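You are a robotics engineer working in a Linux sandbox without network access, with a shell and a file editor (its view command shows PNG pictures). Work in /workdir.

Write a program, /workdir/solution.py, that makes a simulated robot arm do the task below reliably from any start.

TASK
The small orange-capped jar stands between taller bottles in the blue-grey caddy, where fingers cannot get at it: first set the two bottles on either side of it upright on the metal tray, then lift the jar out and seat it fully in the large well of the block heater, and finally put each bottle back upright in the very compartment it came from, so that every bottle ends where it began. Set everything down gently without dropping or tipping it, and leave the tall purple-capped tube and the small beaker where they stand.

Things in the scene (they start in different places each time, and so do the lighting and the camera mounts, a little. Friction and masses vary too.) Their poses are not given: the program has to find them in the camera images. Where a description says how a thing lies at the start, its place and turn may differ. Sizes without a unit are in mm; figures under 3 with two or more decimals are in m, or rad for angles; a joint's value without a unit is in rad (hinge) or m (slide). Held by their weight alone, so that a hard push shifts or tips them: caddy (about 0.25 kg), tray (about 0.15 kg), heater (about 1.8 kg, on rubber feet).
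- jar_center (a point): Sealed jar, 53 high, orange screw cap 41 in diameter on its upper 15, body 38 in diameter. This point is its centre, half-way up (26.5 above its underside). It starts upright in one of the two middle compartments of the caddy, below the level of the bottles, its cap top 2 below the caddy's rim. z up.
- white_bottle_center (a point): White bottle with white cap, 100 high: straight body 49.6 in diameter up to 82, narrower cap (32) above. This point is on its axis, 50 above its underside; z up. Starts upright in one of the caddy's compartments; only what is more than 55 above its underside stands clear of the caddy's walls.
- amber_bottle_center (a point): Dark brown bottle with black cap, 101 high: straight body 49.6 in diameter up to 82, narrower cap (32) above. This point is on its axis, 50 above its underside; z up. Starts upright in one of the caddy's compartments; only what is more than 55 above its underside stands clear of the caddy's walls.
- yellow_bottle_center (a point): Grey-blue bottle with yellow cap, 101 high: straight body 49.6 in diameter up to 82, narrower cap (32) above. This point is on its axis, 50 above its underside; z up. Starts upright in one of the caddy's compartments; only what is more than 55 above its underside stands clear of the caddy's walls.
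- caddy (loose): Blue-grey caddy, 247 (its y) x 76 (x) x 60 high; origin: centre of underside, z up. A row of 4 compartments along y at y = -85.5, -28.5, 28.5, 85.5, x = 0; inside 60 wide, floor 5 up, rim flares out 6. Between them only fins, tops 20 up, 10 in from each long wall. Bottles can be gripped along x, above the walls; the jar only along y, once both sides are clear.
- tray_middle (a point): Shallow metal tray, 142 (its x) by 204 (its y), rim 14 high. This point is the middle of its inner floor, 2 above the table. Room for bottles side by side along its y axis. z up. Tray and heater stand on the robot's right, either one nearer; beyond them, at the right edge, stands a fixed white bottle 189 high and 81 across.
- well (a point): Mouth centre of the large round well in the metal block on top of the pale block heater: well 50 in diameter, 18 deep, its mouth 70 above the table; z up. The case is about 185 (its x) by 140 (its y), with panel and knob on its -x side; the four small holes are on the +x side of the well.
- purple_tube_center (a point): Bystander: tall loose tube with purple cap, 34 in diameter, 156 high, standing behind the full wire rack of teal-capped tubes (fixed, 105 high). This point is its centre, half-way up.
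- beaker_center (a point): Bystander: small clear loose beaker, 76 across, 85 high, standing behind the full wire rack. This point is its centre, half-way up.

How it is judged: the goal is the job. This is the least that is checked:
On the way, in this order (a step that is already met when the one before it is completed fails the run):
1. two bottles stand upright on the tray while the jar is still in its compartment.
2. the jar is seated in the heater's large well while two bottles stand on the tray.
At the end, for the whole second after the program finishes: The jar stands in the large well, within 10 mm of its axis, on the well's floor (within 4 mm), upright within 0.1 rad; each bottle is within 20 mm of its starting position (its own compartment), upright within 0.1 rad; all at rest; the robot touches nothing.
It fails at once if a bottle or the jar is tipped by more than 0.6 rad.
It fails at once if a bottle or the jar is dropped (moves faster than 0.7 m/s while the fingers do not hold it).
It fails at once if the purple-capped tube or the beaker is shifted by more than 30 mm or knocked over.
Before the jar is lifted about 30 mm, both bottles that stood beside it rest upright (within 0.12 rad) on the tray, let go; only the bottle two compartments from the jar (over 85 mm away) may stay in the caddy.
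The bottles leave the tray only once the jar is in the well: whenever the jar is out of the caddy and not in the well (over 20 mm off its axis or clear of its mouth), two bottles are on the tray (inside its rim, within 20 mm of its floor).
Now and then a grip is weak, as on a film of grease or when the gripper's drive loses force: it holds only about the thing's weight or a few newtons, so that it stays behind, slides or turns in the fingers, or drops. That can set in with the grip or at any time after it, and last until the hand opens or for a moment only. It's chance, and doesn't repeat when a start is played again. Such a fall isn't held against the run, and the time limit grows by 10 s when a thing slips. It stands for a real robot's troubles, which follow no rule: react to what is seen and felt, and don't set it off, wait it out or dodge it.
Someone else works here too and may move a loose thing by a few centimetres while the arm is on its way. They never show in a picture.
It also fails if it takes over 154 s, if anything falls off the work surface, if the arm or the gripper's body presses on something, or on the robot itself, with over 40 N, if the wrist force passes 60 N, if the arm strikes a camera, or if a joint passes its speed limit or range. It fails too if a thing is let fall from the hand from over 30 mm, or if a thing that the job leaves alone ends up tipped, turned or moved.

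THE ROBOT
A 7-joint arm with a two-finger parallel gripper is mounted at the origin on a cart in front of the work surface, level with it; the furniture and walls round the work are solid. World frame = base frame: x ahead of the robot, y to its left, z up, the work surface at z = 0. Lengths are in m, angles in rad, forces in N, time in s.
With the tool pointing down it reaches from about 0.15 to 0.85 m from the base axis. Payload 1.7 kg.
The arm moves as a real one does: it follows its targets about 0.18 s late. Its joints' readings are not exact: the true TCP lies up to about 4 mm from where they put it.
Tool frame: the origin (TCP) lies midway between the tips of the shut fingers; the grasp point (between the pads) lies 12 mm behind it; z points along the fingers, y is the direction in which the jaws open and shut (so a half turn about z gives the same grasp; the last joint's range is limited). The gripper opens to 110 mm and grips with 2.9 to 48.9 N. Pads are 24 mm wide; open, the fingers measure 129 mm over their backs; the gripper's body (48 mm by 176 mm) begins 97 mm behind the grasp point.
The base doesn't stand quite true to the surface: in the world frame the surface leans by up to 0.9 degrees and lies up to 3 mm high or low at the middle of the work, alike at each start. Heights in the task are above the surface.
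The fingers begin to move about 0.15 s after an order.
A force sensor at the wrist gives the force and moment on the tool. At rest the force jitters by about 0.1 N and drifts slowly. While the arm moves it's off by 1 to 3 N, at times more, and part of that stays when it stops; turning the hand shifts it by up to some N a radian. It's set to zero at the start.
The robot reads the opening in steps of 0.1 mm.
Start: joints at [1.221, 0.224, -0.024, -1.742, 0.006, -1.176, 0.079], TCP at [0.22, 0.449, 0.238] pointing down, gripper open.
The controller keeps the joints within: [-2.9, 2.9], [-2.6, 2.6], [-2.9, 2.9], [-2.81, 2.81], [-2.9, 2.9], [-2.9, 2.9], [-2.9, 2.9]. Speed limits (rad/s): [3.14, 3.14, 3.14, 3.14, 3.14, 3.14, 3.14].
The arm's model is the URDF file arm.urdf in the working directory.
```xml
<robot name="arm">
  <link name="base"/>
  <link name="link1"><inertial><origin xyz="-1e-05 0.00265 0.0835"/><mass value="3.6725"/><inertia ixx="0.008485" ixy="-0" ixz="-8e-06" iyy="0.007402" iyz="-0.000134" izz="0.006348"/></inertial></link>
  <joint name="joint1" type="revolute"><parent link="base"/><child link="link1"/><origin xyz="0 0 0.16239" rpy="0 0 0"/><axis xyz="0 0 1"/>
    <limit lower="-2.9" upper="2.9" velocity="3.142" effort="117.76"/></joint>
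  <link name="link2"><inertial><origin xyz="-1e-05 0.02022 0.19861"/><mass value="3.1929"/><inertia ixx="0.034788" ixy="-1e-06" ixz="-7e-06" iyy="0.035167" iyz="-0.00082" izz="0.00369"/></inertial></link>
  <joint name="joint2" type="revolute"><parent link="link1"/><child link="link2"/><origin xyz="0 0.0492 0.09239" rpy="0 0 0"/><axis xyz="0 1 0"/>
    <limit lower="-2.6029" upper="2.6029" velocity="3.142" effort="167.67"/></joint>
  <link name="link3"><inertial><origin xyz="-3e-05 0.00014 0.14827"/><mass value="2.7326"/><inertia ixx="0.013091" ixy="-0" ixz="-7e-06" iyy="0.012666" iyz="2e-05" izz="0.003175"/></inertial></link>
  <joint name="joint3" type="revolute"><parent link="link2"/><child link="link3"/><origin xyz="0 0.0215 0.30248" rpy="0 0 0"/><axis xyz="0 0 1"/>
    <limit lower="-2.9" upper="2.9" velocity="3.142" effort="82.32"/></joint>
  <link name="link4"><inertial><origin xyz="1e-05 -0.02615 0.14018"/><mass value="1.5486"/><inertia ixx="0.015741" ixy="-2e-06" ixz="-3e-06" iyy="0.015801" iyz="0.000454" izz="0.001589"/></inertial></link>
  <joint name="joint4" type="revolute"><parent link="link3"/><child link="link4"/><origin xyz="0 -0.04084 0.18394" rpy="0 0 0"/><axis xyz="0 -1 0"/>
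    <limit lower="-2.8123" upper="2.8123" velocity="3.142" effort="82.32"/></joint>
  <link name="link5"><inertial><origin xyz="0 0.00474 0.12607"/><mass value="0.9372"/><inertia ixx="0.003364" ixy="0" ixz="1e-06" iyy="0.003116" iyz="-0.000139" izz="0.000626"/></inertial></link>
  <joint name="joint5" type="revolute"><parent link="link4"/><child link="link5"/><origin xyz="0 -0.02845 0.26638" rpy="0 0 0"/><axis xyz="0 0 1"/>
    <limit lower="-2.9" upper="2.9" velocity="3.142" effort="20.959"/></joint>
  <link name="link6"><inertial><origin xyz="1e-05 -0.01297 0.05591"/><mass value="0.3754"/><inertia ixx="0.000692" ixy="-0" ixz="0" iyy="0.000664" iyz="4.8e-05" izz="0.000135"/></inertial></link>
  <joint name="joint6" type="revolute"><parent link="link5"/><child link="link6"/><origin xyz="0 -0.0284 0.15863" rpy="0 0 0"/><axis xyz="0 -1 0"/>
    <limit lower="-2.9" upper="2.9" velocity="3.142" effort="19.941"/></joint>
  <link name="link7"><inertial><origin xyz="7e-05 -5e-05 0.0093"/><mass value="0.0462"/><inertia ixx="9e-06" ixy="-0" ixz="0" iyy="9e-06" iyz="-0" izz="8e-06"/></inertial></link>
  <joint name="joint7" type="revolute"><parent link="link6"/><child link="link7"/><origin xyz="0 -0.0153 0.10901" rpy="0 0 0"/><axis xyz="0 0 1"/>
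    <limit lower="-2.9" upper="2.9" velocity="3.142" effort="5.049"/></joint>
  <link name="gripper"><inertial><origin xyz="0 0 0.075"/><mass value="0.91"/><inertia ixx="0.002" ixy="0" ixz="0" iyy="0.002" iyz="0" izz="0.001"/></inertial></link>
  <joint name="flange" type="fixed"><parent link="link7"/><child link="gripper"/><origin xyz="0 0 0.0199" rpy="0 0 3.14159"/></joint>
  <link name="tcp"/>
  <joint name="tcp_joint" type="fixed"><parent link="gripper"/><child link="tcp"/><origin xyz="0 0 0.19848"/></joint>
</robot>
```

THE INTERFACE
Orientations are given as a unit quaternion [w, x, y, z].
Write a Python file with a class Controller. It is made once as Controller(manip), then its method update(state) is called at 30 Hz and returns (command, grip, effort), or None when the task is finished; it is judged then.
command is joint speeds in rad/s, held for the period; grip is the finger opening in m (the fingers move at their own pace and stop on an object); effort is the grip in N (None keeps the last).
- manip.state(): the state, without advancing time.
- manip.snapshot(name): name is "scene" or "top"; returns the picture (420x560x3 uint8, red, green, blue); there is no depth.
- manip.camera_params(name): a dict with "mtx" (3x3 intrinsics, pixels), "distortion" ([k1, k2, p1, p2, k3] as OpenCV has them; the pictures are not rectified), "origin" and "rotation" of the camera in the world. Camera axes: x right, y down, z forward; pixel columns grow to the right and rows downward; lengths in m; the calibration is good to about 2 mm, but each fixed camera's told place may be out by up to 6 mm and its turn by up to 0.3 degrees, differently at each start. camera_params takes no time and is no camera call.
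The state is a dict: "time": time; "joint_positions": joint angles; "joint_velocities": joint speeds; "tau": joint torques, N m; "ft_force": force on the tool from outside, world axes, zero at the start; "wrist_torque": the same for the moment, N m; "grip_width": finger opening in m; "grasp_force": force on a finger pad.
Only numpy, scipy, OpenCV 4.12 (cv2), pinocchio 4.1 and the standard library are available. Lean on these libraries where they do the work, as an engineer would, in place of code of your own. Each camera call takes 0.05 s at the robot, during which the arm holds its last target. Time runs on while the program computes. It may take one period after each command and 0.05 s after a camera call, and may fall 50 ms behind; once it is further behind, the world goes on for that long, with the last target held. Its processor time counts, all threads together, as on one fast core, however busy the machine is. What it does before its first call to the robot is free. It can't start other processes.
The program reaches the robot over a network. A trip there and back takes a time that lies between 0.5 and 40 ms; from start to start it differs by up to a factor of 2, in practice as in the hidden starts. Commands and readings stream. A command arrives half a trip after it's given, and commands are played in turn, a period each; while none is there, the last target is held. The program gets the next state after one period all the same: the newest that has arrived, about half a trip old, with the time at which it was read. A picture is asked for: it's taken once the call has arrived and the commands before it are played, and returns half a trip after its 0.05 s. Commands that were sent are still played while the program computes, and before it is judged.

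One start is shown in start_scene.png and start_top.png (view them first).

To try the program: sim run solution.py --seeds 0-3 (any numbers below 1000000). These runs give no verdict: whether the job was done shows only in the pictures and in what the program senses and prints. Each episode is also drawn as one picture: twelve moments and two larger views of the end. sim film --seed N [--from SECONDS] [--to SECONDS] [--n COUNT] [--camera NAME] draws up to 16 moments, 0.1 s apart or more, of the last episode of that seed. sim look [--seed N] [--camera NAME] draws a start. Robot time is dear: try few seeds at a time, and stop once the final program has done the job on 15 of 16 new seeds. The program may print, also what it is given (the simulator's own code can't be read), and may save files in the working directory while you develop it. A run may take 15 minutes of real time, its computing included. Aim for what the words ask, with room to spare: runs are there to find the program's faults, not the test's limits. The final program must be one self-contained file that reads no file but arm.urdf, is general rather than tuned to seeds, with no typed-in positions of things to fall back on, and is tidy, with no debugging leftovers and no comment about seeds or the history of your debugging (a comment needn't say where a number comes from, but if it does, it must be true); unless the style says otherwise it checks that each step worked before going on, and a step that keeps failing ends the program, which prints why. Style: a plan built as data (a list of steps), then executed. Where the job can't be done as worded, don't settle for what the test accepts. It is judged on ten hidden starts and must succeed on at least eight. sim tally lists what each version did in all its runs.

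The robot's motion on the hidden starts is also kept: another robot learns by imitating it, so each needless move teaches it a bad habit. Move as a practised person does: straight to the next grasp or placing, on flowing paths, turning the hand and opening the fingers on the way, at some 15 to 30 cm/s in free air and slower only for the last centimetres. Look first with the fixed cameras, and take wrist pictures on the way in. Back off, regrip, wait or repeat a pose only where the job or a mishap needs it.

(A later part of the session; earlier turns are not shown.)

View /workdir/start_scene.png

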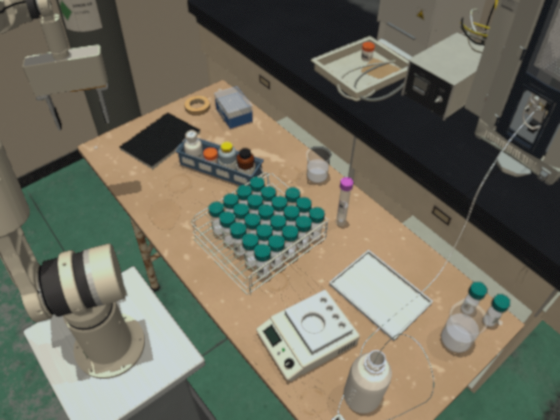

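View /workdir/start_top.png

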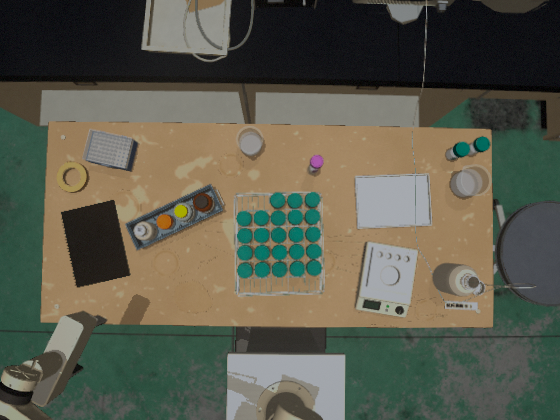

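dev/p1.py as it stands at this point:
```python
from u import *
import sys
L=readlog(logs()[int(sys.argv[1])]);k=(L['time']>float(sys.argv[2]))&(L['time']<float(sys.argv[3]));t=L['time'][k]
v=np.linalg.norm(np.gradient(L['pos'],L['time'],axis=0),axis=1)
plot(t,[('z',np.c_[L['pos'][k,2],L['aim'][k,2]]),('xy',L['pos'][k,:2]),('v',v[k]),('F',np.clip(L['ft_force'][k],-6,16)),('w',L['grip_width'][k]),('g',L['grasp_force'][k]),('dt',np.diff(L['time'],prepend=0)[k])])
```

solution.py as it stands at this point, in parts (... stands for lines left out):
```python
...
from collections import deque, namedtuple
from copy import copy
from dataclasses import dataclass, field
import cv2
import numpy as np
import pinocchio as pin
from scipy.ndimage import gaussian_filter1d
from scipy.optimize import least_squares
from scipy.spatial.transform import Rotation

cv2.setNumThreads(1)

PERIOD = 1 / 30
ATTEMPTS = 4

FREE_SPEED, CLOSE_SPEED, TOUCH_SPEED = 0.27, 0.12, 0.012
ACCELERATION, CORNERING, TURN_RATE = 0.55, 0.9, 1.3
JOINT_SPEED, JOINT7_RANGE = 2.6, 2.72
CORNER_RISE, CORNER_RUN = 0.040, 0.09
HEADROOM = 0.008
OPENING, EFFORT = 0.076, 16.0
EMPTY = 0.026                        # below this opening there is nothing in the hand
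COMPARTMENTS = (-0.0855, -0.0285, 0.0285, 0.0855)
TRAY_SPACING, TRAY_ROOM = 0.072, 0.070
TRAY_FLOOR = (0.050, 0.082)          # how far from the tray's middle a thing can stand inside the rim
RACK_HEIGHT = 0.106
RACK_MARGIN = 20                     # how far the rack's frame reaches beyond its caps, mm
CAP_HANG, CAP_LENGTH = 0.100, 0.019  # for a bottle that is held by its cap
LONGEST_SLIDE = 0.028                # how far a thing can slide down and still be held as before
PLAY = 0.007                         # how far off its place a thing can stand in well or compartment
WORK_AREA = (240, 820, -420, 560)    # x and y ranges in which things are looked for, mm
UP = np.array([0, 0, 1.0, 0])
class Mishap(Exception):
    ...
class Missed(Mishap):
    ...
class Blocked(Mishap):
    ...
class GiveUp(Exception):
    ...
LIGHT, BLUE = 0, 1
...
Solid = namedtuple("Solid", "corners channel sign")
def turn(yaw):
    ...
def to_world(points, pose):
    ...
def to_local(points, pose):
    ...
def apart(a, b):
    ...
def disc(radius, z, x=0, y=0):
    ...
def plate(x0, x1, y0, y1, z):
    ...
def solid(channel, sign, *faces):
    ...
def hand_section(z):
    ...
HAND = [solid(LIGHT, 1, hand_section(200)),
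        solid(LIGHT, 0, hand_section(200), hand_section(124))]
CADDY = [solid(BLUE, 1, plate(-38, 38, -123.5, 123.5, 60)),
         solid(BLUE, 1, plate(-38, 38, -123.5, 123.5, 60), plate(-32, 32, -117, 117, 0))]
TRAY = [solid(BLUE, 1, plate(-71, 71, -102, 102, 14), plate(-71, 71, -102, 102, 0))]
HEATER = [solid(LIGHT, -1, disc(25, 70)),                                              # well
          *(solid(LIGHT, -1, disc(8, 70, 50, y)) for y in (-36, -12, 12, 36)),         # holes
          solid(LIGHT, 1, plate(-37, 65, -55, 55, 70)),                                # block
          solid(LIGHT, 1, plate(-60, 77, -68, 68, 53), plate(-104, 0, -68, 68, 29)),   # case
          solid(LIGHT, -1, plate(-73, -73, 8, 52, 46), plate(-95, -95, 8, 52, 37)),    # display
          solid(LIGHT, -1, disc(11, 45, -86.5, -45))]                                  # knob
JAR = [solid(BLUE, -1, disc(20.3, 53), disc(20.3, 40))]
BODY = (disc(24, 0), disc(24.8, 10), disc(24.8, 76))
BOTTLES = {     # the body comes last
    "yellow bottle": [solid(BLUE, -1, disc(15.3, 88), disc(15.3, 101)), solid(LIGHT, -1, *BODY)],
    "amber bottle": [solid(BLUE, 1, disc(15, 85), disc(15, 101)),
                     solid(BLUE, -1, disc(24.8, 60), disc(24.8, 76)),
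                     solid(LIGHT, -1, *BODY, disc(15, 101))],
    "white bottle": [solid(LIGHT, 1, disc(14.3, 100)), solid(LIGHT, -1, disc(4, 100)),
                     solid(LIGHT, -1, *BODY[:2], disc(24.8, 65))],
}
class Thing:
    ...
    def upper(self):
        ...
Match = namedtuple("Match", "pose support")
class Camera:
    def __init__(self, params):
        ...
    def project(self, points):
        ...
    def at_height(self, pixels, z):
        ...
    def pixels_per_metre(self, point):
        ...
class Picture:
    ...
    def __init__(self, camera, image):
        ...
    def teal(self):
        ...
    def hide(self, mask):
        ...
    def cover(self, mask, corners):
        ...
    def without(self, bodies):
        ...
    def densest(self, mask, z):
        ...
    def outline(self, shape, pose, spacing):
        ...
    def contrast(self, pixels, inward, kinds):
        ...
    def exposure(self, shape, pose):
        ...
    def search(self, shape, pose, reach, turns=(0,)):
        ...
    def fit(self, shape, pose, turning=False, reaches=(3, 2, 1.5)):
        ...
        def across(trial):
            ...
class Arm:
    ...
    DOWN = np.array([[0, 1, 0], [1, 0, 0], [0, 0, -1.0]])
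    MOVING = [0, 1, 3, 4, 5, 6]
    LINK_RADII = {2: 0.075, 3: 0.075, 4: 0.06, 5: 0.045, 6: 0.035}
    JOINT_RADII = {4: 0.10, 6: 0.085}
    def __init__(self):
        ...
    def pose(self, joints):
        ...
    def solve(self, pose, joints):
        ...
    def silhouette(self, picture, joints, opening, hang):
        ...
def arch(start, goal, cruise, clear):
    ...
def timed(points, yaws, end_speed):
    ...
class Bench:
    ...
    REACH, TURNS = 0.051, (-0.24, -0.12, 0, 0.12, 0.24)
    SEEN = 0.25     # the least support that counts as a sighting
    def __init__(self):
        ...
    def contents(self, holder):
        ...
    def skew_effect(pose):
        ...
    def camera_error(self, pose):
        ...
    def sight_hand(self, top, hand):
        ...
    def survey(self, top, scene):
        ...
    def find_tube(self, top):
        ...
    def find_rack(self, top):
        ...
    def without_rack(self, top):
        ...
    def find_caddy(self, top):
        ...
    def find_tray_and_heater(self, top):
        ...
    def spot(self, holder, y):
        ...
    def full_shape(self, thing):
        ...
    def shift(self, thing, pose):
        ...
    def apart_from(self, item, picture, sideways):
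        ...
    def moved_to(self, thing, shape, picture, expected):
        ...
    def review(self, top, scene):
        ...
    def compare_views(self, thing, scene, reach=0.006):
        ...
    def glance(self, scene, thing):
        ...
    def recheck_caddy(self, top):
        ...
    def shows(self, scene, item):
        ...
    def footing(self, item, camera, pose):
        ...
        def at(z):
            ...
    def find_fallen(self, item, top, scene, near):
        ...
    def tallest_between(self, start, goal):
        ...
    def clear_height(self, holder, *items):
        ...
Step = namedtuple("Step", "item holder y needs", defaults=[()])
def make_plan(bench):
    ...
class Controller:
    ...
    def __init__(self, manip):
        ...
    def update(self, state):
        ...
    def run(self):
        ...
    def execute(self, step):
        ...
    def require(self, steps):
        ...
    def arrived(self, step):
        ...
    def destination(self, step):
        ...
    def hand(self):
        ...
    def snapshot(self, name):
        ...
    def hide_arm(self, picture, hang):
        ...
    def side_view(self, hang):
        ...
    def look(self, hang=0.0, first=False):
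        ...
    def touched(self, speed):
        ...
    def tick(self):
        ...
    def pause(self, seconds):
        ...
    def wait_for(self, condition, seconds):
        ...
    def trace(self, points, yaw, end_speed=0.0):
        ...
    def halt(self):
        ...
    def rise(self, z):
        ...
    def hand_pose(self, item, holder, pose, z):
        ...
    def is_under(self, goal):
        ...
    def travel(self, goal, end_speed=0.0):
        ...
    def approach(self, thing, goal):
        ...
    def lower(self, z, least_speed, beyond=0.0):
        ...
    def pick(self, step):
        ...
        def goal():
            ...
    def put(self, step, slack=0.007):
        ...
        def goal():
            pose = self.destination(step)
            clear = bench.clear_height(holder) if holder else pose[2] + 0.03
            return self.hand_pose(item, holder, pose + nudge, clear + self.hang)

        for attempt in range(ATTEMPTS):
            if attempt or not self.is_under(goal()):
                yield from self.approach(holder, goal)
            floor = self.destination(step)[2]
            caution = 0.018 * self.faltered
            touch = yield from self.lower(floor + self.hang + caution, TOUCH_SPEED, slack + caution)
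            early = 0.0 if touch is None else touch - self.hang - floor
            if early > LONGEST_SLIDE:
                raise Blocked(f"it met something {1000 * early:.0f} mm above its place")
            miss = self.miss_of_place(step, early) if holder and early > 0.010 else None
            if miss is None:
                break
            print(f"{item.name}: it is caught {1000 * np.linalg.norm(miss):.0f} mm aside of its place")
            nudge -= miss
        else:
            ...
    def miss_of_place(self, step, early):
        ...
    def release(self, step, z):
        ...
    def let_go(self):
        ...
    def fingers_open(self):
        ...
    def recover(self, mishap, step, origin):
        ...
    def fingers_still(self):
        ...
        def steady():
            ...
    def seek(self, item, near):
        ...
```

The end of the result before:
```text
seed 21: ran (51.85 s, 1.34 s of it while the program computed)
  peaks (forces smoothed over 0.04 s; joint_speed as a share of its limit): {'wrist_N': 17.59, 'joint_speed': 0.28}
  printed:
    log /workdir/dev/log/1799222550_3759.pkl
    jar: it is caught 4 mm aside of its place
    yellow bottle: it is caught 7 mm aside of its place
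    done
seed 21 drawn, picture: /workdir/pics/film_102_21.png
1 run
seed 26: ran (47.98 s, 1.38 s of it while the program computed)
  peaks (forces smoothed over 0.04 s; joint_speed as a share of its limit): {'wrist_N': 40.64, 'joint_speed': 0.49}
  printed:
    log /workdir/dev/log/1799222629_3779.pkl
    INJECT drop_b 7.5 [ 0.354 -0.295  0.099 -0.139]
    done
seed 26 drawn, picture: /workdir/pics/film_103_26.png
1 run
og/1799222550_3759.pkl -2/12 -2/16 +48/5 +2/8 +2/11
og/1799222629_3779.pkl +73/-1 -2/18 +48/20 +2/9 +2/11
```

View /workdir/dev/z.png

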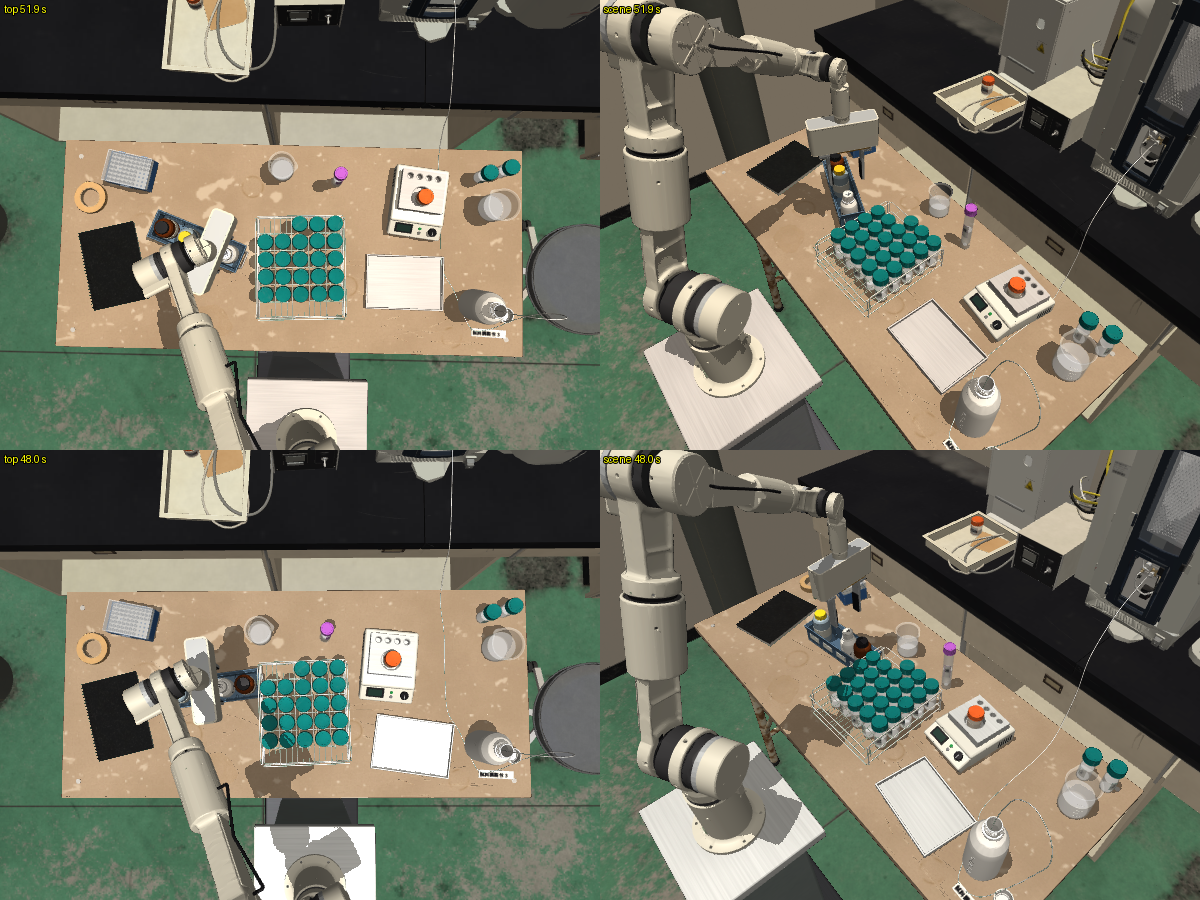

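```bash
cd /workdir; python3 - <<'E'
s=open('solution.py').read()
def rep(a,b):
    global s
    assert s.count(a)==1,(s.count(a),a); s=s.replace(a,b)
rep("0.27, 0.12, 0.012","0.27, 0.12, 0.009")
rep("            nudge -= miss\n","            nudge -= miss * max(1, PLAY / np.linalg.norm(miss))\n")
open('solution.py','w').write(s)
E
cat -n solution.py | sed -n '1,135p;345,900p'; awk 'length>115' solution.py | wc -l; cd dev; python3 p1.py 1 8 36
```

View /workdir/dev/z.png

```text
     1	"""Clears two bottles from a caddy, seats the jar between them in a heater, and puts them back.
     2	
     3	Things are found by fitting their outlines to the pictures. The top camera measures, and is
     4	tied to the arm by sighting the hand at every pause. The scene camera, which can see under the
     5	hand, checks on the way in that the goal has not been moved. Things are set down by touch.
     6	
     7	A pose is [x, y, z, yaw]: of a thing's underside, or of the TCP with yaw along the jaws.
     8	"""
     9	from collections import deque, namedtuple
    10	from copy import copy
    11	from dataclasses import dataclass, field
    12	
    13	import cv2
    14	import numpy as np
    15	import pinocchio as pin
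    16	from scipy.ndimage import gaussian_filter1d
    17	from scipy.optimize import least_squares
    18	from scipy.spatial.transform import Rotation
    19	
    20	cv2.setNumThreads(1)
    21	
    22	PERIOD = 1 / 30
    23	ATTEMPTS = 4
    24	
    25	FREE_SPEED, CLOSE_SPEED, TOUCH_SPEED = 0.27, 0.12, 0.009
    26	ACCELERATION, CORNERING, TURN_RATE = 0.55, 0.9, 1.3
    27	JOINT_SPEED, JOINT7_RANGE = 2.6, 2.72
    28	CORNER_RISE, CORNER_RUN = 0.040, 0.09
    29	HEADROOM = 0.008
    30	OPENING, EFFORT = 0.076, 16.0
    31	EMPTY = 0.026                        # below this opening there is nothing in the hand
    32	
    33	COMPARTMENTS = (-0.0855, -0.0285, 0.0285, 0.0855)
    34	TRAY_SPACING, TRAY_ROOM = 0.072, 0.070
    35	TRAY_FLOOR = (0.050, 0.082)          # how far from the tray's middle a thing can stand inside the rim
    36	RACK_HEIGHT = 0.106
    37	RACK_MARGIN = 20                     # how far the rack's frame reaches beyond its caps, mm
    38	CAP_HANG, CAP_LENGTH = 0.100, 0.019  # for a bottle that is held by its cap
    39	LONGEST_SLIDE = 0.028                # how far a thing can slide down and still be held as before
    40	PLAY = 0.007                         # how far off its place a thing can stand in well or compartment
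    41	WORK_AREA = (240, 820, -420, 560)    # x and y ranges in which things are looked for, mm
    42	UP = np.array([0, 0, 1.0, 0])
    43	
    44	
    45	class Mishap(Exception):
    46	    """Something went wrong that another attempt may mend."""
    47	
    48	
    49	class Missed(Mishap):
    50	    """A thing is not where the fingers went for it."""
    51	
    52	
    53	class Blocked(Mishap):
    54	    """A thing met something on the way to its place, and may have turned in the fingers."""
    55	
    56	
    57	class GiveUp(Exception):
    58	    """The job cannot go on."""
    59	
    60	
    61	# ---------------------------------------------------------------- shapes
    62	
    63	LIGHT, BLUE = 0, 1
    64	
    65	# A convex body whose outline shows in a channel: higher inside (+1), lower (-1) or either (0).
    66	Solid = namedtuple("Solid", "corners channel sign")
    67	
    68	
    69	def turn(yaw):
    70	    return pin.rpy.rpyToMatrix(0, 0, yaw)
    71	
    72	
    73	def to_world(points, pose):
    74	    return np.asarray(points) @ turn(pose[3]).T + pose[:3]
    75	
    76	
    77	def to_local(points, pose):
    78	    return (np.asarray(points) - pose[:3]) @ turn(pose[3])
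    79	
    80	
    81	def apart(a, b):
    82	    return np.linalg.norm(a[:2] - b[:2])
    83	
    84	
    85	def disc(radius, z, x=0, y=0):
    86	    """Points round a level circle given in mm."""
    87	    angle = np.linspace(0, 2 * np.pi, 24, endpoint=False)
    88	    return np.c_[x + radius * np.cos(angle), y + radius * np.sin(angle), np.full(24, z)] / 1000
    89	
    90	
    91	def plate(x0, x1, y0, y1, z):
    92	    """Corners of a level rectangle given in mm."""
    93	    return np.array([[x0, y0, z], [x1, y0, z], [x1, y1, z], [x0, y1, z]]) / 1000
    94	
    95	
    96	def solid(channel, sign, *faces):
    97	    return Solid(np.vstack(faces), channel, sign)
    98	
    99	
   100	def hand_section(z):
   101	    return np.vstack([disc(10, z, x, y) for x in (-78, 78) for y in (-14, 14)])
   102	
   103	
   104	HAND = [solid(LIGHT, 1, hand_section(200)),
   105	        solid(LIGHT, 0, hand_section(200), hand_section(124))]
   106	CADDY = [solid(BLUE, 1, plate(-38, 38, -123.5, 123.5, 60)),
   107	         solid(BLUE, 1, plate(-38, 38, -123.5, 123.5, 60), plate(-32, 32, -117, 117, 0))]
   108	TRAY = [solid(BLUE, 1, plate(-71, 71, -102, 102, 14), plate(-71, 71, -102, 102, 0))]
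   109	HEATER = [solid(LIGHT, -1, disc(25, 70)),                                              # well
   110	          *(solid(LIGHT, -1, disc(8, 70, 50, y)) for y in (-36, -12, 12, 36)),         # holes
   111	          solid(LIGHT, 1, plate(-37, 65, -55, 55, 70)),                                # block
   112	          solid(LIGHT, 1, plate(-60, 77, -68, 68, 53), plate(-104, 0, -68, 68, 29)),   # case
   113	          solid(LIGHT, -1, plate(-73, -73, 8, 52, 46), plate(-95, -95, 8, 52, 37)),    # display
   114	          solid(LIGHT, -1, disc(11, 45, -86.5, -45))]                                  # knob
   115	JAR = [solid(BLUE, -1, disc(20.3, 53), disc(20.3, 40))]
   116	BODY = (disc(24, 0), disc(24.8, 10), disc(24.8, 76))
   117	BOTTLES = {     # the body comes last
   118	    "yellow bottle": [solid(BLUE, -1, disc(15.3, 88), disc(15.3, 101)), solid(LIGHT, -1, *BODY)],
   119	    "amber bottle": [solid(BLUE, 1, disc(15, 85), disc(15, 101)),
   120	                     solid(BLUE, -1, disc(24.8, 60), disc(24.8, 76)),
   121	                     solid(LIGHT, -1, *BODY, disc(15, 101))],
   122	    "white bottle": [solid(LIGHT, 1, disc(14.3, 100)), solid(LIGHT, -1, disc(4, 100)),
   123	                     solid(LIGHT, -1, *BODY[:2], disc(24.8, 65))],
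   124	}
   125	
   126	
   127	@dataclass(eq=False)
   128	class Thing:
   129	    name: str
   130	    shape: list
   131	    height: float
   132	    floor: float = 0.0          # of a holder: the height at which things stand in it
   133	    width: float = 0.0          # of an item: its width between the pads
   134	    hang: float = 0.0           # of an item: how far its underside hangs below the fingertips
   135	    pose: np.ndarray = None     # as the top camera has it
   345	
   346	
   347	def arch(start, goal, cruise, clear):
   348	    """Points from start up to the cruising height, across and down to goal.
   349	
   350	    The corners are rounded from the heights in clear, one for each end, upwards.
   351	    """
   352	    t = np.linspace(0, 1, 40)[:, None]
   353	    rise, over = np.r_[start[:2], max(cruise, start[2])], np.r_[goal[:2], cruise]
   354	    run = (over - rise) * min(CORNER_RUN / apart(start, goal), 0.5)
   355	    up, down = (np.r_[0, 0, max(end[2], z) - top[2]] for end, z, top in zip((start, goal), clear, (rise, over)))
   356	    return np.vstack([start, rise + (1 - t) ** 2 * up + t ** 2 * run,
   357	                      over - (1 - t) ** 2 * run + t ** 2 * down, goal])
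   358	
   359	
   360	def timed(points, yaws, end_speed):
   361	    """Poses a period apart along a path, within the limits on speed, acceleration and turning."""
   362	    run = np.r_[0, np.cumsum(np.linalg.norm(np.diff(points, axis=0), axis=1))] + 1e-7 * np.arange(len(points))
   363	    along, step = np.linspace(0, run[-1], int(run[-1] / 0.002) + 4, retstep=True)
   364	    path = np.column_stack([np.interp(along, run, c) for c in points.T])
   365	    level = np.r_[0, np.cumsum(np.linalg.norm(np.diff(path[:, :2], axis=0), axis=1) + 0.02 * step)]
   366	    share = level / level[-1]
   367	    yaw = yaws[0] + (yaws[1] - yaws[0]) * share ** 2 * (3 - 2 * share)
   368	    heading = gaussian_filter1d(np.gradient(path, step, axis=0), 3, axis=0, mode="nearest")
   369	    curvature = np.linalg.norm(np.gradient(heading, step, axis=0), axis=1)
   370	    speed = np.minimum(FREE_SPEED, np.sqrt(CORNERING / (curvature + 1e-6)))
   371	    middle = np.searchsorted(share, 0.5)    # one swell of speed, without surges between the corners
   372	    speed[middle::-1] = np.minimum.accumulate(speed[middle::-1])
   373	    speed[middle:] = np.minimum.accumulate(speed[middle:])
   374	    speed = np.minimum(speed, TURN_RATE / (np.abs(np.gradient(yaw, step)) + 1e-6))
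   375	    speed[0], speed[-1] = 0, min(speed[-1], end_speed)
   376	    for i in range(1, len(speed)):
   377	        speed[i] = min(speed[i], np.sqrt(speed[i - 1] ** 2 + 2 * ACCELERATION * step))
   378	    for i in reversed(range(len(speed) - 1)):
   379	        speed[i] = min(speed[i], np.sqrt(speed[i + 1] ** 2 + 2 * ACCELERATION * step))
   380	    times = np.r_[0, np.cumsum(2 * step / (speed[1:] + speed[:-1]))]
   381	    ticks = np.linspace(0, times[-1], int(times[-1] / PERIOD) + 2)[1:]
   382	    return np.column_stack([np.interp(ticks, times, c) for c in (*path.T, yaw)])
   383	
   384	
   385	# ---------------------------------------------------------------- what is where
   386	
   387	class Bench:
   388	    """The things on the work surface, kept up to date from the pictures."""
   389	
   390	    REACH, TURNS = 0.051, (-0.24, -0.12, 0, 0.12, 0.24)
   391	    SEEN = 0.25     # the least support that counts as a sighting
   392	
   393	    def __init__(self):
   394	        self.caddy = Thing("caddy", CADDY, 0.060, floor=0.005)
   395	        self.tray = Thing("tray", TRAY, 0.014, floor=0.002)
   396	        self.heater = Thing("heater", HEATER, 0.070, floor=0.052)
   397	        self.tube = Thing("purple tube", [], 0.156)
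   398	        self.jar = Thing("jar", JAR, 0.053, width=0.041, hang=0.026)
   399	        self.bottles = [Thing(name, shape, 0.101, width=0.0496, hang=0.063) for name, shape in BOTTLES.items()]
   400	        self.holders = [self.heater, self.tray, self.caddy]
   401	        self.items = [self.jar, *self.bottles]
   402	        self.taken = None       # the item that has been picked up and is not yet standing again
   403	        self.row = {}           # compartment number -> the item that started there
   404	        self.rack = None        # corners of the rectangle round the rack's caps
   405	        self.sightings = []     # (pose of the hand, the top camera's error there)
   406	        self.skew = np.zeros(4)  # the top camera's error as shift in x and y, scale and roll
   407	
   408	    def contents(self, holder):
   409	        return [item for item in self.items if item.holder is holder]
   410	
   411	    @staticmethod
   412	    def skew_effect(pose):
   413	        x, y = pose[:2] - np.mean(np.reshape(WORK_AREA, (2, 2)), axis=1) / 1000
   414	        return np.array([[1, 0, x, -y], [0, 1, y, x]])
   415	
   416	    def camera_error(self, pose):
   417	        """Where the top camera puts things near pose, less where the arm's joints put them."""
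   418	        return np.r_[self.skew_effect(pose) @ self.skew, 0, 0]
   419	
   420	    def sight_hand(self, top, hand):
   421	        expected, reach = hand + self.camera_error(hand), 0.006 if self.sightings else 0.021
   422	        match = top.search(HAND, expected, reach)
   423	        if match.support < self.SEEN or apart(match.pose, expected) > reach:
   424	            return
   425	        self.sightings.append((hand, (match.pose - hand)[:2]))
   426	        rows = np.vstack([self.skew_effect(at) for at, _ in self.sightings] + [0.3 * np.eye(4)[2:]])
   427	        errors = np.concatenate([error for _, error in self.sightings] + [np.zeros(2)])
   428	        self.skew = least_squares(lambda skew: 1000 * (rows @ skew - errors), self.skew,
   429	                                  jac=lambda _: 1000 * rows, loss="soft_l1", f_scale=1.5).x
   430	
   431	    def survey(self, top, scene):
   432	        """Finds everything from scratch."""
   433	        self.find_tube(top)
   434	        self.find_rack(top)
   435	        self.find_caddy(self.without_rack(top))
   436	        self.find_tray_and_heater(top)
   437	        for thing in (self.tray, self.heater):
   438	            self.compare_views(thing, scene, 0.024)
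   439	        self.caddy.scene_offset = (self.tray.scene_offset + self.heater.scene_offset) / 2
   440	        self.compare_views(self.caddy, scene, 0.009)
   441	
   442	    def find_tube(self, top):
   443	        purple = (top.blue > 1.8 * top.green + 0.1) & (top.red > 1.2 * top.green)
   444	        cap = top.densest(purple, self.tube.height)
   445	        if cap is not None:
   446	            self.tube.pose = np.r_[cap[:2], 0, 0]
   447	
   448	    def find_rack(self, top):
   449	        caps = cv2.morphologyEx(top.teal() * top.area, cv2.MORPH_CLOSE, np.ones((7, 7), np.uint8))
   450	        blobs = cv2.findContours(caps, cv2.RETR_EXTERNAL, cv2.CHAIN_APPROX_SIMPLE)[0]
   451	        if not blobs:
   452	            raise GiveUp("the rack is not in sight")
   453	        box = cv2.boxPoints(cv2.minAreaRect(max(blobs, key=cv2.contourArea)))
   454	        self.rack = top.camera.at_height(box, RACK_HEIGHT)
   455	
   456	    def without_rack(self, top):
   457	        """The rack's wires overhang their neighbours and would pass for edges of these."""
   458	        return top.without([self.rack[:, None] + disc(RACK_MARGIN, 0)])
   459	
   460	    def find_caddy(self, top):
   461	        orange = (top.red > 0.55) & (top.green < 0.8 * top.red) & (top.blue < 0.5 * top.red)
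   462	        cap = top.densest(orange, self.caddy.floor + self.jar.height)
   463	        if cap is None:
   464	            raise GiveUp("the jar is not in sight")
   465	        match = top.search(CADDY, np.r_[cap[:2], 0, 0], 0.039, np.arange(-1.5, 1.6, 0.075))
   466	        if match.support < 0.5:
   467	            raise GiveUp("the caddy is not in sight")
   468	        self.caddy.pose = match.pose
   469	        spots = [self.spot(self.caddy, y) for y in COMPARTMENTS]
   470	        self.row[min((1, 2), key=lambda number: apart(spots[number], cap))] = self.jar
   471	        for bottle in self.bottles:     # the white one comes last and takes what is left
   472	            support = {number: top.search(bottle.upper, spots[number], 0.012).support
   473	                       for number in range(4) if number not in self.row}
   474	            self.row[max(support, key=support.get)] = bottle
   475	        for number, item in self.row.items():
   476	            item.pose, item.holder = spots[number], self.caddy
   477	        caps = self.full_shape(self.caddy)[len(CADDY):]
   478	        self.shift(self.caddy, top.search(caps, self.caddy.pose, 0.015).pose)
   479	
   480	    def find_tray_and_heater(self, top):
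   481	        """They are the two broadest pale patches on the robot's right."""
   482	        pale = ((top.channels[BLUE] > 0.15) & ~top.teal()) * top.area
   483	        depth = cv2.distanceTransform(cv2.medianBlur(pale, 5), cv2.DIST_L2, 5)
   484	        places = []
   485	        while len(places) < 2 and depth.max() > 10:
   486	            pixel = cv2.minMaxLoc(depth)[3]
   487	            cv2.circle(depth, pixel, 48, 0, -1)
   488	            point = top.camera.at_height(pixel, 0.03)[0]
< truncated lines 280-406 >
...((above.support + aside.support, holder, above.pose, aside.pose))
   616	        if not found:
   617	            return False
   618	        _, holder, pose, scene_pose = max(found, key=lambda entry: entry[0])
   619	        item.holder, item.pose, item.scene_offset = holder, pose, scene_pose - pose
   620	        item.missed, self.taken = 0, None
   621	        return True
   622	
   623	    def tallest_between(self, start, goal):
   624	        """The height of the tallest thing near the straight way from start to goal."""
   625	        way = np.linspace(start[:2], goal[:2], 30)
   626	        heights = [RACK_HEIGHT, self.tube.height * (self.tube.pose is None)]
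   627	        for thing in [self.tube, *self.items]:
   628	            if thing is not self.taken and thing.pose is not None:
   629	                if np.linalg.norm(way - thing.pose[:2], axis=1).min() < 0.11:
   630	                    heights.append(thing.pose[2] + thing.height)
   631	        return max(heights)
   632	
   633	    def clear_height(self, holder, *items):
   634	        """The lowest height at which it is safe to move sideways over a holder and items."""
   635	        tops = [item.pose[2] + item.height + HEADROOM for item in items]
   636	        if holder is not None:
   637	            tops += [item.pose[2] + item.height + HEADROOM for item in self.contents(holder)]
   638	            tops.append(holder.height + 0.03)
   639	        return max(tops)
   640	
   641	
   642	# ---------------------------------------------------------------- the job
   643	
   644	# Move item to y on holder's middle line, provided that the results of the steps in needs still stand.
   645	Step = namedtuple("Step", "item holder y needs", defaults=[()])
   646	
   647	
   648	def make_plan(bench):
   649	    middle = next(number for number, item in bench.row.items() if item is bench.jar)
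   650	    right, left = middle - 1, middle + 1
   651	    clear = [Step(bench.row[right], bench.tray, -TRAY_SPACING / 2),
   652	             Step(bench.row[left], bench.tray, TRAY_SPACING / 2)]
   653	    seat = Step(bench.jar, bench.heater, 0, needs=clear)
   654	    restore = [Step(bench.row[number], bench.caddy, COMPARTMENTS[number], needs=[seat]) for number in (left, right)]
   655	    return [*clear, seat, *restore]
   656	
   657	
   658	class Controller:
   659	    """Runs the plan. Methods that take time are generators that yield once a period."""
   660	
   661	    def __init__(self, manip):
   662	        self.manip, self.arm, self.bench = manip, Arm(), Bench()
   663	        self.cameras = {name: Camera(manip.camera_params(name)) for name in ("top", "scene")}
   664	        self.state = None
   665	        self.joints = None      # the joint targets sent so far
   666	        self.aim = None         # the pose that the TCP is told to take
   667	        self.opening = OPENING
   668	        self.hang = 0.0         # how far the held item hangs below the fingertips
   669	        self.held_width = None  # the opening at which it is held, while that is watched
   670	        self.lifting_from = None
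   671	        self.faltered = False   # the grip has dipped, so the item may hang lower
   672	        self.pushes, self.squeezes = deque(maxlen=9), deque(maxlen=8)
   673	        self.job = self.run()
   674	
   675	    def update(self, state):
   676	        self.state = state
   677	        self.pushes.append(state["ft_force"][2])
   678	        self.squeezes.append(state["grasp_force"])
   679	        if self.joints is None:
   680	            self.joints = np.array(state["joint_positions"])
   681	            self.aim = self.arm.pose(self.joints)
   682	        try:
   683	            next(self.job)
   684	        except StopIteration:
   685	            return None
   686	        except GiveUp as reason:
   687	            print(f"stopped: {reason}")
   688	            return None
   689	        speeds = (self.arm.solve(self.aim, self.joints) - self.joints) / PERIOD
   690	        speeds /= max(1, np.abs(speeds).max() / JOINT_SPEED)
   691	        self.joints = self.joints + speeds * PERIOD
   692	        return speeds, self.opening, EFFORT
   693	
   694	    def run(self):
   695	        self.look(first=True)
   696	        plan = make_plan(self.bench)
   697	        for step in plan:
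   698	            yield from self.execute(step)
   699	        last = plan[-1]
   700	        yield from self.rise(self.bench.clear_height(last.holder) + 0.04)
   701	        yield from self.pause(0.2)
   702	        _, scene = self.look()
   703	        self.require({step.item: step for step in plan}.values())
   704	        if not self.bench.shows(scene, last.item):
   705	            raise GiveUp(f"the {last.item.name} is not seen standing in the {last.holder.name}")
   706	        print("done")
   707	
   708	    def execute(self, step):
   709	        for _ in range(ATTEMPTS):
   710	            origin = Step(step.item, step.item.holder, None)
   711	            try:
   712	                yield from self.pick(step)
   713	                yield from self.put(step)
   714	            except Mishap as mishap:
   715	                print(f"{step.item.name}: {mishap}")
   716	                yield from self.recover(mishap, step, origin)
   717	            if self.arrived(step):
   718	                return
   719	        raise GiveUp(f"the {step.item.name} did not get to the {step.holder.name} in {ATTEMPTS} attempts")
   720	
   721	    def require(self, steps):
   722	        for step in steps:
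   723	            if not self.arrived(step) or step.item.missed > 1:
   724	                raise GiveUp(f"the {step.item.name} is not standing in its place in the {step.holder.name}")
   725	
   726	    def arrived(self, step):
   727	        if step.item.holder is not step.holder:
   728	            return False
   729	        if step.holder is self.bench.tray:
   730	            return (np.abs(to_local(step.item.pose[:3], step.holder.pose)[:2]) < TRAY_FLOOR).all()
   731	        return apart(step.item.pose, self.destination(step)) < 0.010
   732	
   733	    def destination(self, step):
   734	        """Where a step's item is to stand; a step without y means where it stood last."""
   735	        if step.y is None:
   736	            return step.item.pose
   737	        y, bench = step.y, self.bench
   738	        if step.holder is bench.tray:
   739	            for other in bench.contents(bench.tray):
   740	                if other is not step.item:
   741	                    taken = to_local(other.pose[:3], bench.tray.pose)[1]
   742	                    if abs(y - taken) < TRAY_SPACING:
   743	                        sides = (taken - TRAY_SPACING, taken + TRAY_SPACING)
   744	                        y = np.clip(min(sides, key=abs), -TRAY_ROOM, TRAY_ROOM)
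   745	        pose = bench.spot(step.holder, y)
   746	        if step.holder is bench.heater:
   747	            pose[3] = bench.tray.pose[3]    # any turn suits the well; the next grasp is on the tray
   748	        return pose
   749	
   750	    # ------------------------------------------------------------ sensing
   751	
   752	    def hand(self):
   753	        return self.arm.pose(self.state["joint_positions"])
   754	
   755	    def snapshot(self, name):
   756	        image = self.manip.snapshot(name)
   757	        self.state = self.manip.state()
   758	        return Picture(self.cameras[name], image)
   759	
   760	    def hide_arm(self, picture, hang):
   761	        picture.hide(self.arm.silhouette(picture, self.state["joint_positions"], self.state["grip_width"], hang))
   762	        return picture
   763	
   764	    def side_view(self, hang):
   765	        scene = self.hide_arm(self.snapshot("scene"), hang)
   766	        scene.hide(cv2.dilate(scene.teal().astype(np.uint8), np.ones((5, 5), np.uint8)) > 0)
   767	        return scene
   768	
   769	    def look(self, hang=0.0, first=False):
   770	        """Looks with both cameras while the arm is still."""
   771	        scene, top = self.side_view(hang), self.snapshot("top")
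   772	        self.bench.sight_hand(top, self.hand())
   773	        if first:
   774	            self.bench.survey(top, scene)
   775	        self.bench.review(self.hide_arm(top, hang), scene)
   776	        return top, scene
   777	
   778	    def touched(self, speed):
   779	        """Whether the upward force has just jumped by more than moving at this speed explains."""
   780	        return self.pushes[-1] - np.median(self.pushes) > 1.15 + 30 * speed
   781	
   782	    # ------------------------------------------------------------ moving
   783	
   784	    def tick(self):
   785	        """Lets a period pass, watching the grip. A limp one matters while it is easy to put back."""
   786	        yield
   787	        if self.held_width is not None and self.state["grip_width"] < self.held_width - 0.004:
   788	            raise Mishap("it is slipping out of the fingers")
   789	        if self.lifting_from is not None and self.squeezes[-1] < 0.7 * EFFORT:
   790	            self.faltered = True
   791	            if max(self.squeezes) < 0.5 * EFFORT and apart(self.aim, self.lifting_from) < 0.03:
   792	                raise Mishap("the grip has lost its force")
   793	
   794	    def pause(self, seconds):
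   795	        for _ in range(round(seconds / PERIOD)):
   796	            yield from self.tick()
   797	
   798	    def wait_for(self, condition, seconds):
   799	        end = self.state["time"] + seconds
   800	        while not condition() and self.state["time"] < end:
   801	            yield from self.tick()
   802	        return condition()
   803	
   804	    def trace(self, points, yaw, end_speed=0.0):
   805	        for pose in timed(np.array(points), (self.aim[3], yaw), end_speed):
   806	            self.aim = pose
   807	            yield from self.tick()
   808	
   809	    def halt(self):
   810	        """Stops a descent where the hand is, not at the target that runs ahead of it."""
   811	        self.aim = self.aim + UP * max(self.hand()[2] - self.aim[2], 0)
   812	        yield
   813	
   814	    def rise(self, z):
   815	        if z > self.aim[2]:
   816	            yield from self.trace([self.aim[:3], [*self.aim[:2], z]], self.aim[3])
   817	
   818	    def hand_pose(self, item, holder, pose, z):
   819	        """The hand's pose at height z over an item's pose, with the nearer of the two equal turns."""
   820	        goal = pose - self.bench.camera_error(pose)
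   821	        if item is self.bench.jar and holder is self.bench.caddy:
   822	            goal[3] += np.pi / 2
   823	        swing = np.arctan2(goal[1], goal[0]) - np.arctan2(self.aim[1], self.aim[0])
   824	        turns = goal[3] - self.aim[3] + np.pi * np.arange(-3, 4)
   825	        allowed = turns[np.abs(self.joints[6] + swing - turns) < JOINT7_RANGE]
   826	        return np.r_[goal[:2], z, self.aim[3] + min(allowed, key=abs)]
   827	
   828	    def is_under(self, goal):
   829	        return apart(self.aim, goal) < 0.003 and self.aim[2] < goal[2] and abs(self.aim[3] - goal[3]) < 0.1
   830	
   831	    def travel(self, goal, end_speed=0.0):
   832	        """Takes the hand to goal: in an arch, unless it is almost over it already."""
   833	        start = self.aim
   834	        if apart(start, goal) < 0.06:
   835	            yield from self.rise(goal[2] - 0.002)
   836	            yield from self.trace([self.aim[:3], goal[:3]], goal[3])
   837	            return
   838	        clear = [self.bench.tallest_between(a, b) + self.hang + HEADROOM
   839	                 for a, b in ((start, start), (goal, goal), (start, goal))]
   840	        cruise = max(clear[2], goal[2]) + CORNER_RISE
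   841	        yield from self.trace(arch(start[:3], goal[:3], cruise, clear[:2]), goal[3], end_speed)
   842	
   843	    def approach(self, thing, goal):
   844	        """Comes in over goal(), following thing if a last glance shows that it was moved."""
   845	        for _ in range(ATTEMPTS):
   846	            yield from self.travel(goal(), CLOSE_SPEED)
   847	            before = thing and thing.pose
   848	            if thing is None or not self.bench.glance(self.side_view(self.hang), thing):
   849	                return
   850	            if self.bench.caddy in (thing, thing.holder):
   851	                self.bench.recheck_caddy(self.hide_arm(self.snapshot("top"), self.hang))
   852	            print(f"the {thing.name} has been moved by {1000 * apart(thing.pose, before):.0f} mm")
   853	        raise GiveUp(f"the {thing.name} does not stay in one place")
   854	
   855	    def lower(self, z, least_speed, beyond=0.0):
   856	        """Descends, slowing towards z, until beyond it or touching; gives the height of a touch."""
   857	        while self.aim[2] > z - beyond:
   858	            speed = np.clip(3.5 * (self.aim[2] - z - 0.001), least_speed, CLOSE_SPEED)
   859	            self.aim = self.aim - UP * min(speed * PERIOD, self.aim[2] - z + beyond + 1e-9)
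   860	            yield from self.tick()
   861	            if self.touched(speed):
   862	                yield from self.halt()
   863	                return self.aim[2]
   864	        return None
   865	
   866	    # ------------------------------------------------------------ handling
   867	
   868	    def pick(self, step):
   869	        item = step.item
   870	
   871	        def goal():
   872	            return self.hand_pose(item, item.holder, item.pose, self.bench.clear_height(item.holder, item))
   873	
   874	        if not self.is_under(goal()):
   875	            yield from self.approach(item, goal)
   876	        z = item.pose[2] + item.hang
   877	        touch = yield from self.lower(z, 0.04)
   878	        if touch is not None and touch > z + 0.006:
   879	            raise Missed("the fingers met something on the way down")
   880	        yield from self.pause(0.07)
   881	        self.opening = 0.0
   882	        yield from self.pause(0.17)
   883	        self.look(item.hang)
   884	        self.require(step.needs)
   885	        firm = yield from self.wait_for(lambda: self.state["grasp_force"] > 0.7 * EFFORT, 0.5)
   886	        if abs(self.state["grip_width"] - item.width) > 0.004:
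   887	            raise Missed("it is not between the fingers")
   888	        if not firm:
   889	            raise Mishap("the fingers do not close firmly")
   890	        self.bench.taken, item.holder, self.hang = item, None, item.hang
   891	        self.held_width, self.lifting_from = self.state["grip_width"], self.aim
   892	
   893	    def put(self, step, slack=0.007):
   894	        """Sets the held item down; it may hang up to slack less far than is assumed."""
   895	        item, holder, bench = step.item, step.holder, self.bench
   896	        nudge = np.zeros(4)
   897	
   898	        def goal():
   899	            pose = self.destination(step)
   900	            clear = bench.clear_height(holder) if holder else pose[2] + 0.03
1
```

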